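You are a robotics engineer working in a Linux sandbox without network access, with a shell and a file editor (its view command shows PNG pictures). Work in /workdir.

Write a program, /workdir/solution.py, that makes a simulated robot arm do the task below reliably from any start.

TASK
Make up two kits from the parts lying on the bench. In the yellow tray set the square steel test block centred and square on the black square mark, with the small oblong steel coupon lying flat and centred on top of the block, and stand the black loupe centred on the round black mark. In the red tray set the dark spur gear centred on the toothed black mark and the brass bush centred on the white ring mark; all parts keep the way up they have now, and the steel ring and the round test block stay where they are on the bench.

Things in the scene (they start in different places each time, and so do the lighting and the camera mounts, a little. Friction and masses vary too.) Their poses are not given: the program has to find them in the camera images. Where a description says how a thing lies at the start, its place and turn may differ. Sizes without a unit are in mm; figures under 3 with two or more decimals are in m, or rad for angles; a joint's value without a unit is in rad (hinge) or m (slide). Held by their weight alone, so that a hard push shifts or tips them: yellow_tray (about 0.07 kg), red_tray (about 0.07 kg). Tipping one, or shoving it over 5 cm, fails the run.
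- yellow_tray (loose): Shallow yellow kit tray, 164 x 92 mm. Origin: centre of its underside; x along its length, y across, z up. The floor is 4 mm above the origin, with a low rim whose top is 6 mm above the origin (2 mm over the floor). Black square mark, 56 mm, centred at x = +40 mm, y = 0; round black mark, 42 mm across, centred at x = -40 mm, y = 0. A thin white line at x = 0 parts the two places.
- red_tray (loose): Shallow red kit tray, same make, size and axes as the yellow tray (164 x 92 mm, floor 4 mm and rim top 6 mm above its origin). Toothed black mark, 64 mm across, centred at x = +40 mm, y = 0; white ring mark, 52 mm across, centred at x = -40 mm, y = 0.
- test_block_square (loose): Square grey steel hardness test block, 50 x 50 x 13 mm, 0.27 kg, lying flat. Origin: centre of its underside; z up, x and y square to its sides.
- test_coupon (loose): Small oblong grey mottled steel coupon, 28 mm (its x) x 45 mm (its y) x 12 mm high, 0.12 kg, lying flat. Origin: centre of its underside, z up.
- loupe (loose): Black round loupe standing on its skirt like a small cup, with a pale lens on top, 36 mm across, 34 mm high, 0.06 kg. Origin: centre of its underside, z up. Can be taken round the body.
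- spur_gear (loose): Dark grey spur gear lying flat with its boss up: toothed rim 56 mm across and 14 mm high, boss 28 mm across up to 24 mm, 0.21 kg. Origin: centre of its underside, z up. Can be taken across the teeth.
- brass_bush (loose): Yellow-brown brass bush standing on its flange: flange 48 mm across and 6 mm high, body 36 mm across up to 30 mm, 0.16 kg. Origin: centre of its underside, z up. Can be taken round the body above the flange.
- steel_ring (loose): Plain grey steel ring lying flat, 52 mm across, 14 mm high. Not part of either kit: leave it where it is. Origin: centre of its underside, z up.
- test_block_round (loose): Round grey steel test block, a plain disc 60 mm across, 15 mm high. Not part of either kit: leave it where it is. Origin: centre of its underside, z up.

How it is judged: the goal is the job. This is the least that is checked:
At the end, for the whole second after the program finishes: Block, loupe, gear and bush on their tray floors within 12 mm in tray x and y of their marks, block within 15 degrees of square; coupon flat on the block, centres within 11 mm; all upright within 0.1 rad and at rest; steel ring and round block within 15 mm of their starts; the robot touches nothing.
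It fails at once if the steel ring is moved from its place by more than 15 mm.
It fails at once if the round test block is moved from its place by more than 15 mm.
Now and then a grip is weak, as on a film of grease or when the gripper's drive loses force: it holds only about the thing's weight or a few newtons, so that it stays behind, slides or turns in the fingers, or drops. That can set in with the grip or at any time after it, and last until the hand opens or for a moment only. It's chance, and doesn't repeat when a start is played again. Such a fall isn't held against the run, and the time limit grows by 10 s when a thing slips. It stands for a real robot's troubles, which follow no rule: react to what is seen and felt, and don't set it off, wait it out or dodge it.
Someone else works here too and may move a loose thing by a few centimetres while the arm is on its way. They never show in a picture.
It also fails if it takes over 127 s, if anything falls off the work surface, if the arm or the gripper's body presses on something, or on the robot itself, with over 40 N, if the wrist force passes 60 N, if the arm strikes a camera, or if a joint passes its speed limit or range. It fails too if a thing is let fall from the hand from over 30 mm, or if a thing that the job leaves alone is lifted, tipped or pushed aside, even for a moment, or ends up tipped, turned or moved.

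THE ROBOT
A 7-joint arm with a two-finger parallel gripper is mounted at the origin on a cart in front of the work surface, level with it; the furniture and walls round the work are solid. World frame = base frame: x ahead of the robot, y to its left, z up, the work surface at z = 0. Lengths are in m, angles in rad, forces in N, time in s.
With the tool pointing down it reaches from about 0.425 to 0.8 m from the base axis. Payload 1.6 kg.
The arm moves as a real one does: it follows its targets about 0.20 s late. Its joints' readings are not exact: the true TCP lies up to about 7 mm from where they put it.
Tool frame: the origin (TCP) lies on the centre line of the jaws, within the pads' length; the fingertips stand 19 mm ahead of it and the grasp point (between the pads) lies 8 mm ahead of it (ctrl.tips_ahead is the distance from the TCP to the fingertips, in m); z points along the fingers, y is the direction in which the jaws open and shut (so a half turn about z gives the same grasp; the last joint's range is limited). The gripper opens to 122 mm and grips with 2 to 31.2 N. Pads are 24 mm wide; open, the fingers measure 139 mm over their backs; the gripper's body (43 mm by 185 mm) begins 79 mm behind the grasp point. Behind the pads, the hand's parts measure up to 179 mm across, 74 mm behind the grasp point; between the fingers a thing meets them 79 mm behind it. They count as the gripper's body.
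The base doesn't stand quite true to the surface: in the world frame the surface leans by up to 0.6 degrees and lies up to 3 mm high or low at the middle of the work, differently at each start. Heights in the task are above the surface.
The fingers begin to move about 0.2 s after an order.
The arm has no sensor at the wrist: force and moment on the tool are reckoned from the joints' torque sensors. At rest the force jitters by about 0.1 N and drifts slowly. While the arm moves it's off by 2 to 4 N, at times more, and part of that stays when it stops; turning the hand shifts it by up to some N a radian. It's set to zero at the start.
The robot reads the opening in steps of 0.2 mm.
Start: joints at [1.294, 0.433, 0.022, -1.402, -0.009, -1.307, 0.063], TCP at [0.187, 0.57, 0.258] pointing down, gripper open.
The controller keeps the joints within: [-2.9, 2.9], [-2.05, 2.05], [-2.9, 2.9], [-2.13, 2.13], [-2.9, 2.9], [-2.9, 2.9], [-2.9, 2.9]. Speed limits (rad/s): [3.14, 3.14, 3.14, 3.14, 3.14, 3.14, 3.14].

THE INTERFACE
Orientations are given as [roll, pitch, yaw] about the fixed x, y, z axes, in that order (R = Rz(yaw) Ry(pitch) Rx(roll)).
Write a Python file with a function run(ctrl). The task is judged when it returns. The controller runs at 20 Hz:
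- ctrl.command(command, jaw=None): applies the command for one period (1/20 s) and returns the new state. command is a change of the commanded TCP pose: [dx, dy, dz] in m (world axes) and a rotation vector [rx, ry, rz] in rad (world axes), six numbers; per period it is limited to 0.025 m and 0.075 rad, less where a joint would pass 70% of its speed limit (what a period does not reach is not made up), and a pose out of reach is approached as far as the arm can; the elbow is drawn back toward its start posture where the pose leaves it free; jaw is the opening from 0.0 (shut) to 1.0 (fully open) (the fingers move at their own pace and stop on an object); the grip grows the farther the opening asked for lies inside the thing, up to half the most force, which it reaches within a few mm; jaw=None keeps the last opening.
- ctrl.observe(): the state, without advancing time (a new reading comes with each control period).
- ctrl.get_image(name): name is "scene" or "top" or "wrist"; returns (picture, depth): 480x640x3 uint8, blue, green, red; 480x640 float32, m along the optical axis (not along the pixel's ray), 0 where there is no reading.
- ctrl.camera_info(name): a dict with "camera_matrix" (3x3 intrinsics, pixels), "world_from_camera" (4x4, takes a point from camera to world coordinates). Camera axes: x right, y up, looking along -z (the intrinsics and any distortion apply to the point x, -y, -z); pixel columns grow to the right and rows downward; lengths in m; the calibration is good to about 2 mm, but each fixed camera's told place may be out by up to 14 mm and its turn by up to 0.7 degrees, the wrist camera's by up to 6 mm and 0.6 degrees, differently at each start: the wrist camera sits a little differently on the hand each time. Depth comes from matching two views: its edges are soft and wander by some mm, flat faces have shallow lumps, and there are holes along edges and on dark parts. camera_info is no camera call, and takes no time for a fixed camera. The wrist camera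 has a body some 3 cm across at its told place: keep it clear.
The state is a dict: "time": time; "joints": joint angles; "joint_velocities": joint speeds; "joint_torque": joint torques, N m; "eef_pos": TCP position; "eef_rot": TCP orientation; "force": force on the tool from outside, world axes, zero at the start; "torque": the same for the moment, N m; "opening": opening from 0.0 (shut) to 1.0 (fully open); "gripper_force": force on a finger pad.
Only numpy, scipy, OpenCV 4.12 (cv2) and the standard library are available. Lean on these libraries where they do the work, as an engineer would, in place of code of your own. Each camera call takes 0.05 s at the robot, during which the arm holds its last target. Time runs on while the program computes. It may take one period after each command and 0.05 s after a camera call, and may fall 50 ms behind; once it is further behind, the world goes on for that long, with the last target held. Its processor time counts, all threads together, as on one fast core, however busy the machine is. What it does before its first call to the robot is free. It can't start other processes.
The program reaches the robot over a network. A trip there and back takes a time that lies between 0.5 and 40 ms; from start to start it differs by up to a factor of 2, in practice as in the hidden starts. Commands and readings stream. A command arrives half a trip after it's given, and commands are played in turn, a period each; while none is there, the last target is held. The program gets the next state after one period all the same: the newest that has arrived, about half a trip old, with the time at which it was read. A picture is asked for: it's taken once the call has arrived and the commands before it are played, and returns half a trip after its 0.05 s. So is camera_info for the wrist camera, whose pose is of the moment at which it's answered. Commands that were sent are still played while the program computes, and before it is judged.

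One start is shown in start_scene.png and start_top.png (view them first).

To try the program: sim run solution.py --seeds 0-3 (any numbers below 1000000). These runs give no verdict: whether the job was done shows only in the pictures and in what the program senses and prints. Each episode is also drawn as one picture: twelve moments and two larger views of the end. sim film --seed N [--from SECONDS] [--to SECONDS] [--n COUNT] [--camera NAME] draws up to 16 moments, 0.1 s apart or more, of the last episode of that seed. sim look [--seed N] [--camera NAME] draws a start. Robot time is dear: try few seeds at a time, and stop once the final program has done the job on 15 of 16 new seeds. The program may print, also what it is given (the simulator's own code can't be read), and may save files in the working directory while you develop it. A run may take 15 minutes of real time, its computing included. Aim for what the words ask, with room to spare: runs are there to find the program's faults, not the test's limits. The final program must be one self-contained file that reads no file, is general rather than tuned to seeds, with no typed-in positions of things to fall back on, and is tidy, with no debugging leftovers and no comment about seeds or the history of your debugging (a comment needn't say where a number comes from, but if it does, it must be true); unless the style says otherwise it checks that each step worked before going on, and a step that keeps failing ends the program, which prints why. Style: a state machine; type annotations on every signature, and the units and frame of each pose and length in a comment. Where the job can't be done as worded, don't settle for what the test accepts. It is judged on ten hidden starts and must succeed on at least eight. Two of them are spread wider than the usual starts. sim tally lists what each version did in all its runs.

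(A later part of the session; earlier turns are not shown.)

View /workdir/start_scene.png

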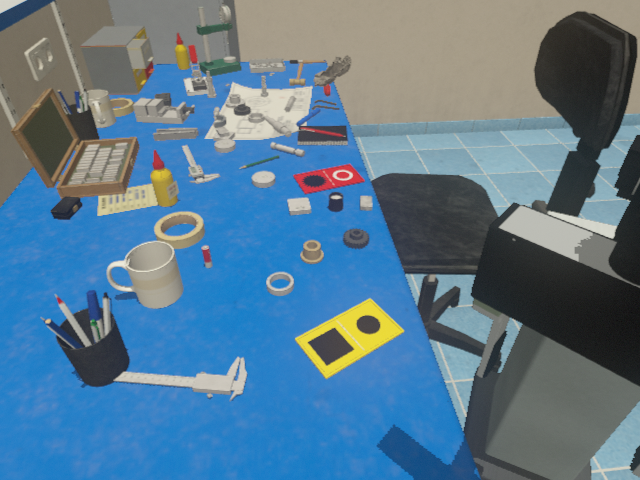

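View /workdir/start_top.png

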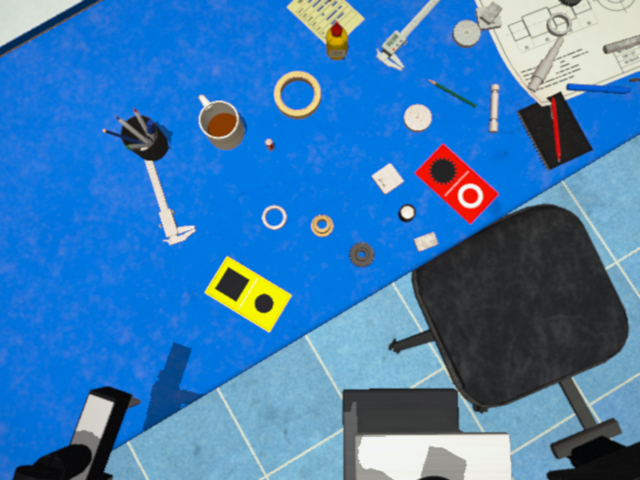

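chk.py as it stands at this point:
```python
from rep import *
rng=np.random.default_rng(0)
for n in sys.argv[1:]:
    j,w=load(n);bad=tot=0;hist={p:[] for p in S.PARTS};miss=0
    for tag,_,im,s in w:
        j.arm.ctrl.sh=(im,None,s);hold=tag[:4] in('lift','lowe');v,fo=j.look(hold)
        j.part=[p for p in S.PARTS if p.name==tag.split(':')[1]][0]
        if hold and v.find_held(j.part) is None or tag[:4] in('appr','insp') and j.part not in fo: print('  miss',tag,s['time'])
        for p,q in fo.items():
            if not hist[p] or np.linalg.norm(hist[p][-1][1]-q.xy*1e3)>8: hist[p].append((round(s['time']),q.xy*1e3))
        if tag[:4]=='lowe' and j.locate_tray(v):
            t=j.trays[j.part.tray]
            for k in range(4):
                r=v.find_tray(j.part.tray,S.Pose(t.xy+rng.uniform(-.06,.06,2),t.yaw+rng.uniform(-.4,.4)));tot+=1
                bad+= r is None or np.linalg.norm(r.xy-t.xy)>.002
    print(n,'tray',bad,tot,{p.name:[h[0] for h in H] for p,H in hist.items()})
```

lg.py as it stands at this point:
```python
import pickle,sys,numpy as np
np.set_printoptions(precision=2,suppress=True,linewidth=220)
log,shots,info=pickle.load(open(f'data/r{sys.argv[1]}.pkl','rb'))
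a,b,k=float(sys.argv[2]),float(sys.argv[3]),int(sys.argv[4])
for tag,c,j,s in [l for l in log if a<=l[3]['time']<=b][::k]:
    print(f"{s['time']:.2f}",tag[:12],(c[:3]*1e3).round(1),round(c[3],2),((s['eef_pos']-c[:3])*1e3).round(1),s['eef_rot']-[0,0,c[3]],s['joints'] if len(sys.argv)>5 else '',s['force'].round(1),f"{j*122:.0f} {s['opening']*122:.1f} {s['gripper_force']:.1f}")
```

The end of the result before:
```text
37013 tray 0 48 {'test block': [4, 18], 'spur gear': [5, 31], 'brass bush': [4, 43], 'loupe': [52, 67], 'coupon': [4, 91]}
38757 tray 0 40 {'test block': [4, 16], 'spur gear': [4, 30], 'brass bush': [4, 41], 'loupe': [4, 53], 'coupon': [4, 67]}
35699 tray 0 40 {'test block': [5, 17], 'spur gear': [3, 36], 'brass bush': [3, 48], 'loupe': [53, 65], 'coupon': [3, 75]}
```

```bash
cd /workdir; cat solution.py tail.py > dev.py; sim run dev.py --seeds 10-15
```

```text
seed 10: ran (72.98 s, 0.59 s of it while the program computed)
  peaks (forces smoothed over 0.04 s; joint_speed as a share of its limit): {'wrist_N': 9.54, 'joint_speed': 0.32}
  printed:
      15.4 s  test block: in place, 0.7 mm off centre, skew 0.8 deg, tilt 0.00 rad
      28.4 s  spur gear: in place, 1.2 mm off centre, skew 0.0 deg, tilt 0.01 rad
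      40.9 s  brass bush: in place, 0.4 mm off centre, skew 0.0 deg, tilt 0.01 rad
      54.5 s  loupe: in place, 0.2 mm off centre, skew 0.0 deg, tilt 0.01 rad
      68.9 s  coupon: in place, 0.3 mm off centre, skew 0.0 deg, tilt 0.00 rad
      71.5 s  both kits are made up
    data/r37921.pkl
seed 11: ran (78.73 s, 0.39 s of it while the program computed)
  peaks (forces smoothed over 0.04 s; joint_speed as a share of its limit): {'wrist_N': 9.11, 'joint_speed': 0.23}
  printed:
      19.1 s  test block: in place, 0.8 mm off centre, skew 1.8 deg, tilt 0.00 rad
      31.3 s  spur gear: in place, 1.7 mm off centre, skew 0.0 deg, tilt 0.01 rad
      42.7 s  brass bush: in place, 1.8 mm off centre, skew 0.0 deg, tilt 0.01 rad
      48.3 s  loupe: slipped out of the fingers
      61.5 s  loupe: in place, 0.7 mm off centre, skew 0.0 deg, tilt 0.04 rad
      74.6 s  coupon: in place, 0.4 mm off centre, skew 0.0 deg, tilt 0.01 rad
      77.3 s  both kits are made up
    data/r34814.pkl
seed 12: ran (68.63 s, 0.55 s of it while the program computed)
  peaks (forces smoothed over 0.04 s; joint_speed as a share of its limit): {'wrist_N': 9.27, 'joint_speed': 0.31}
  printed:
      15.3 s  test block: in place, 1.4 mm off centre, skew 0.4 deg, tilt 0.00 rad
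      27.9 s  spur gear: in place, 0.3 mm off centre, skew 0.0 deg, tilt 0.01 rad
      39.8 s  brass bush: in place, 0.4 mm off centre, skew 0.0 deg, tilt 0.00 rad
      52.5 s  loupe: in place, 0.4 mm off centre, skew 0.0 deg, tilt 0.03 rad
      64.5 s  coupon: in place, 1.7 mm off centre, skew 0.0 deg, tilt 0.00 rad
      67.1 s  both kits are made up
    data/r34820.pkl
seed 13: ran (79.5 s, 0.46 s of it while the program computed)
  peaks (forces smoothed over 0.04 s; joint_speed as a share of its limit): {'wrist_N': 9.43, 'joint_speed': 0.44}; upsets: ['test_block_square was moved 32 mm at 3.6 s']
  printed:
      10.3 s  test block: slipped out of the fingers
      24.8 s  test block: in place, 2.8 mm off centre, skew 0.9 deg, tilt 0.00 rad
      37.6 s  spur gear: in place, 0.6 mm off centre, skew 0.0 deg, tilt 0.01 rad
      49.0 s  brass bush: in place, 0.8 mm off centre, skew 0.0 deg, tilt 0.00 rad
      62.1 s  loupe: in place, 3.0 mm off centre, skew 0.0 deg, tilt 0.00 rad
      75.3 s  coupon: in place, 2.0 mm off centre, skew 0.0 deg, tilt 0.01 rad
      78.0 s  both kits are made up
    data/r38817.pkl
seed 14: ran (68.75 s, 0.85 s of it while the program computed)
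  peaks (forces smoothed over 0.04 s; joint_speed as a share of its limit): {'wrist_N': 7.71, 'joint_speed': 0.35}
  printed:
      15.3 s  test block: in place, 1.3 mm off centre, skew 0.7 deg, tilt 0.00 rad
      28.6 s  spur gear: in place, 0.7 mm off centre, skew 0.0 deg, tilt 0.01 rad
      39.6 s  brass bush: in place, 1.1 mm off centre, skew 0.0 deg, tilt 0.00 rad
      54.7 s  loupe: not seen in its tray
      56.1 s  loupe: not where it was last seen
    Stopped: the bench is not in view
    data/r34918.pkl
seed 15: ran (78.35 s, 1.17 s of it while the program computed)
  peaks (forces smoothed over 0.04 s; joint_speed as a share of its limit): {'wrist_N': 8.57, 'joint_speed': 0.24}
  printed:
      17.1 s  test block: in place, 0.5 mm off centre, skew 0.4 deg, tilt 0.00 rad
      30.9 s  spur gear: in place, 2.1 mm off centre, skew 0.0 deg, tilt 0.01 rad
      46.9 s  brass bush: in place, 1.7 mm off centre, skew 0.0 deg, tilt 0.01 rad
      59.9 s  loupe: in place, 0.1 mm off centre, skew 0.0 deg, tilt 0.02 rad
      74.1 s  coupon: in place, 1.1 mm off centre, skew 0.0 deg, tilt 0.00 rad
      76.9 s  both kits are made up
    data/r36226.pkl
seed 10 drawn, picture: /workdir/pics/film_21_10.png
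seed 11 drawn, picture: /workdir/pics/film_21_11.png
seed 12 drawn, picture: /workdir/pics/film_21_12.png
seed 13 drawn, picture: /workdir/pics/film_21_13.png
seed 14 drawn, picture: /workdir/pics/film_21_14.png
seed 15 drawn, picture: /workdir/pics/film_21_15.png
6 run
```

```bash
cd /workdir; python3 chk.py 37921 34814 34820 38817 36226; python3 lg.py 34814 46 48.3 3;python3 lg.py 38817 8 10.3 3; python3 rep.py 34918 48 70
```

View /workdir/a.png

```text
37921 tray 0 40 {'test block': [3, 15], 'spur gear': [3, 28], 'brass bush': [3, 41], 'loupe': [43, 55], 'coupon': [5, 69]}
34814 tray 0 40 {'test block': [5, 19], 'spur gear': [3, 31], 'brass bush': [31, 43], 'loupe': [3, 62], 'coupon': [32, 75]}
34820 tray 0 40 {'test block': [3, 15], 'spur gear': [3, 28], 'brass bush': [17, 40], 'loupe': [3, 52], 'coupon': [5, 64]}
38817 tray 0 40 {'test block': [5, 25], 'spur gear': [3, 38], 'brass bush': [3, 49], 'loupe': [3, 62], 'coupon': [5, 75]}
36226 tray 0 40 {'test block': [3, 17], 'spur gear': [3, 31], 'brass bush': [34, 47], 'loupe': [3, 60], 'coupon': [3, 74]}
46.02 grasp:loupe [563.5 209.   22.2] 0.29 [-0.2  0.2  0.7] [-3.14  0.    0.  ]  [-0.9  0.3  2.3] 54 54.0 0.0
46.17 grasp:loupe [563.5 209.   22.2] 0.29 [-0.1  0.2 -0.1] [-3.14 -0.    0.  ]  [-0.9  0.3  2.5] 26 54.0 0.0
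46.32 grasp:loupe [563.5 209.   22.2] 0.29 [-0.1  0.2 -0.3] [-3.14 -0.    0.  ]  [-0.9 -0.   2.4] 26 54.0 0.0
46.47 grasp:loupe [563.5 209.   22.2] 0.29 [-0.2  0.1 -0.5] [3.14 0.   0.  ]  [-0.5 -0.1  2.2] 26 35.9 0.0
46.62 grasp:loupe [563.5 209.   22.2] 0.29 [-0.2  0.1 -0.5] [-3.14 -0.    0.  ]  [-0.   0.   2.8] 26 34.6 15.6
46.77 lift:loupe [563.5 209.   24.2] 0.29 [-0.4  0.1 -2.6] [-3.14  0.    0.  ]  [-0.1 -0.1  2.6] 26 35.0 1.9
46.92 lift:loupe [563.5 209.   27.2] 0.29 [-1.3 -0.3 -5.5] [3.14 0.   0.  ]  [-0.4  0.8  2.9] 26 34.8 1.9
47.07 lift:loupe [563.5 209.   30.2] 0.29 [-2.8 -1.  -8.4] [3.14 0.01 0.  ]  [-0.2  0.3  3. ] 26 34.8 1.9
47.22 lift:loupe [563.5 209.   33.2] 0.29 [-3.  -1.1 -9. ] [3.14 0.01 0.  ]  [-0.6 -0.5  1.7] 26 34.8 1.9
47.37 lift:loupe [563.5 209.   36. ] 0.29 [-1.3 -0.6 -6.2] [3.14 0.   0.  ]  [-1.8 -0.5  2.3] 26 34.6 1.9
47.52 lift:loupe [563.5 209.   47.2] 0.29 [ -0.8  -0.3 -11.7] [3.14 0.   0.  ]  [-1.5  0.5  1.5] 26 34.2 1.9
47.67 lift:loupe [563.5 209.   62.9] 0.29 [ -0.4   0.1 -16. ] [3.14 0.   0.  ]  [-1.   0.1  1.1] 26 33.0 1.9
47.82 lift:loupe [563.5 209.   70.2] 0.29 [ 0.3  0.4 -9.3] [-3.14 -0.    0.  ]  [-1.2  0.5  1.7] 26 26.5 0.0
47.97 lift:loupe [563.5 209.   70.2] 0.29 [ 0.2  0.3 -2.4] [-3.14 -0.    0.  ]  [-0.6  1.   1.1] 26 25.9 0.0
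48.12 lift:loupe [563.5 209.   70.2] 0.29 [-0.3  0.1 -1.2] [-3.14  0.    0.  ]  [-0.9  0.4  1.2] 26 25.9 0.0
48.27 lift:loupe [563.5 209.   70.2] 0.29 [-0.3  0.1 -0.9] [-3.14  0.    0.  ]  [-1.1  0.6  1.2] 26 25.9 0.0
8.02 grasp:test b [650.4 246.4  23. ] 0.58 [-0.1  0.2  0. ] [-3.14  0.   -0.  ]  [1.3 2.3 2.5] 68 68.0 0.0
8.17 grasp:test b [650.4 246.4  23. ] 0.58 [-0.1  0.2 -0.3] [ 3.14 -0.   -0.  ]  [1.2 2.  2.9] 40 68.0 0.0
8.32 grasp:test b [650.4 246.4  23. ] 0.58 [-0.1  0.2 -0.4] [ 3.14 -0.   -0.  ]  [1.4 2.2 3. ] 40 61.3 0.0
8.47 grasp:test b [650.4 246.4  23. ] 0.58 [-0.1  0.3 -0.4] [-3.14 -0.   -0.  ]  [1.8 2.4 2.8] 40 50.0 15.6
8.62 lift:test bl [650.4 246.4  24. ] 0.58 [-0.1  0.3 -1.4] [-3.14  0.   -0.  ]  [1.8 2.2 2.8] 40 50.0 9.4
8.77 lift:test bl [650.4 246.4  27. ] 0.58 [-0.1  0.3 -4.4] [-3.14  0.   -0.  ]  [1.9 1.9 2.9] 40 50.0 8.0
8.92 lift:test bl [650.4 246.4  30. ] 0.58 [-0.1  0.3 -7.4] [-3.14  0.   -0.  ]  [1.8 2.1 3. ] 40 50.0 8.0
9.07 lift:test bl [650.4 246.4  33. ] 0.58 [ -1.7  -0.6 -10.4] [-3.14  0.01 -0.  ]  [3.3 2.9 2.2] 40 50.0 8.0
9.22 lift:test bl [650.4 246.4  36. ] 0.58 [ -3.2  -1.5 -10.5] [-3.14  0.01 -0.  ]  [ 1.9  2.1 -0.3] 40 50.0 8.0
9.37 lift:test bl [650.4 246.4  38.9] 0.58 [-2.  -0.6 -7.2] [-3.14  0.01 -0.  ]  [1.7 2.1 0.5] 40 48.0 4.9
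9.52 lift:test bl [650.4 246.4  51.5] 0.58 [ -0.4  -0.1 -13.4] [-3.14  0.   -0.01]  [2.  1.6 1.3] 40 40.3 0.0
9.67 lift:test bl [650.4 246.4  67. ] 0.58 [ -0.3   0.2 -17.6] [-3.14  0.   -0.  ]  [2.3 2.2 2. ] 40 40.0 0.0
9.82 lift:test bl [650.4 246.4  70.9] 0.58 [ 0.5  0.3 -7.5] [ 3.14 -0.   -0.01]  [2.1 1.5 1.6] 40 40.0 0.0
9.97 lift:test bl [650.4 246.4  70.9] 0.58 [ 0.2  0.2 -1.9] [ 3.14 -0.   -0.  ]  [2.1 2.1 1.7] 40 40.0 0.0
10.12 lift:test bl [650.4 246.4  70.9] 0.58 [-0.2  0.1 -1.2] [-3.14  0.   -0.  ]  [2.1 2.  1.4] 40 40.0 0.0
10.27 lift:test bl [650.4 246.4  70.9] 0.58 [-0.3  0.1 -0.9] [-3.14  0.   -0.  ]  [2.1 2.2 1.1] 40 40.0 0.0
[  86.4   -6.2 -131.2]
48.2 lower:loupe [655.1 -76.9  72.7] tips 51.7 max 83 tray [667.1 -43. ] y72.5 b0.0 t0.000
     held [654.5 -76.5] y180.0 b47.4 t0.017
49.5 lower:loupe [655.7 -80.9  33.6] tips 12.6 max 43 tray [667.  -42.7] y72.3 b0.0 t0.000
     held [654.8 -79.9] y9.9 b8.0 t0.045
53.0 inspect:loupe [626.9 -44.  110.2] tips 89.4 max 38 tray [669.1 -39.7] y71.0 b0.0 t0.000
      [] ['lock']
54.7 inspect:loupe [634.1 -20.7 180.4] tips 159.7 max 38 tray [668.  -41.4] y71.5 b0.0 t0.000
      [] ['lock']
56.1 approach:loupe [653.3 -80.6  90.6] tips 69.9 max 38 tray [668.3 -43. ] y71.7 b0.0 t0.000
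      [] ['lock']
57.2 search:loupe [637.8 -78.9 178.9] tips 157.6 max 38 tray [668.9 -40.9] y71.3 b0.0 t0.000
      [] ['lock']
58.2 search:loupe [569.  -70.3 180.9] tips 160.6 max 38 tray [666.8 -40.5] y71.8 b0.0 t0.000
      [] ['lock']
59.5 search:loupe [671.2 -19.7 179.8] tips 159.0 max 38 tray [668.6 -38.5] y70.6 b0.0 t0.000
      [] ['lock']
61.1 search:loupe [ 655.3 -147.7  179.9] tips 159.0 max 38 tray [666.4 -40.3] y71.4 b0.0 t0.000
      [] ['lock']
63.3 search:loupe [456.  213.4 180.4] tips 161.2 max 14 tray None
      [] ['upon', 'gear', 'bush']
Traceback (most recent call last):
  File "/workdir/rep.py", line 11, in <module>
    j.arm.ctrl.sh=(im,None,s);hold=tag[:4] in('lift','lowe');v,fo=j.look(hold)
                                                                  ~~~~~~^^^^^^
  File "/workdir/solution.py", line 754, in look
    view = WristView(self.arm, self.camera)
  File "/workdir/solution.py", line 448, in __init__
    super().__init__(picture, depth, camera.rays, arm.rotation @ camera.rotation,
    ~~~~~~~~~~~~~~~~^^^^^^^^^^^^^^^^^^^^^^^^^^^^^^^^^^^^^^^^^^^^^^^^^^^^^^^^^^^^^
  File "/workdir/solution.py", line 338, in __init__
    raise JobError("the bench is not in view")
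solution.JobError: the bench is not in view
```

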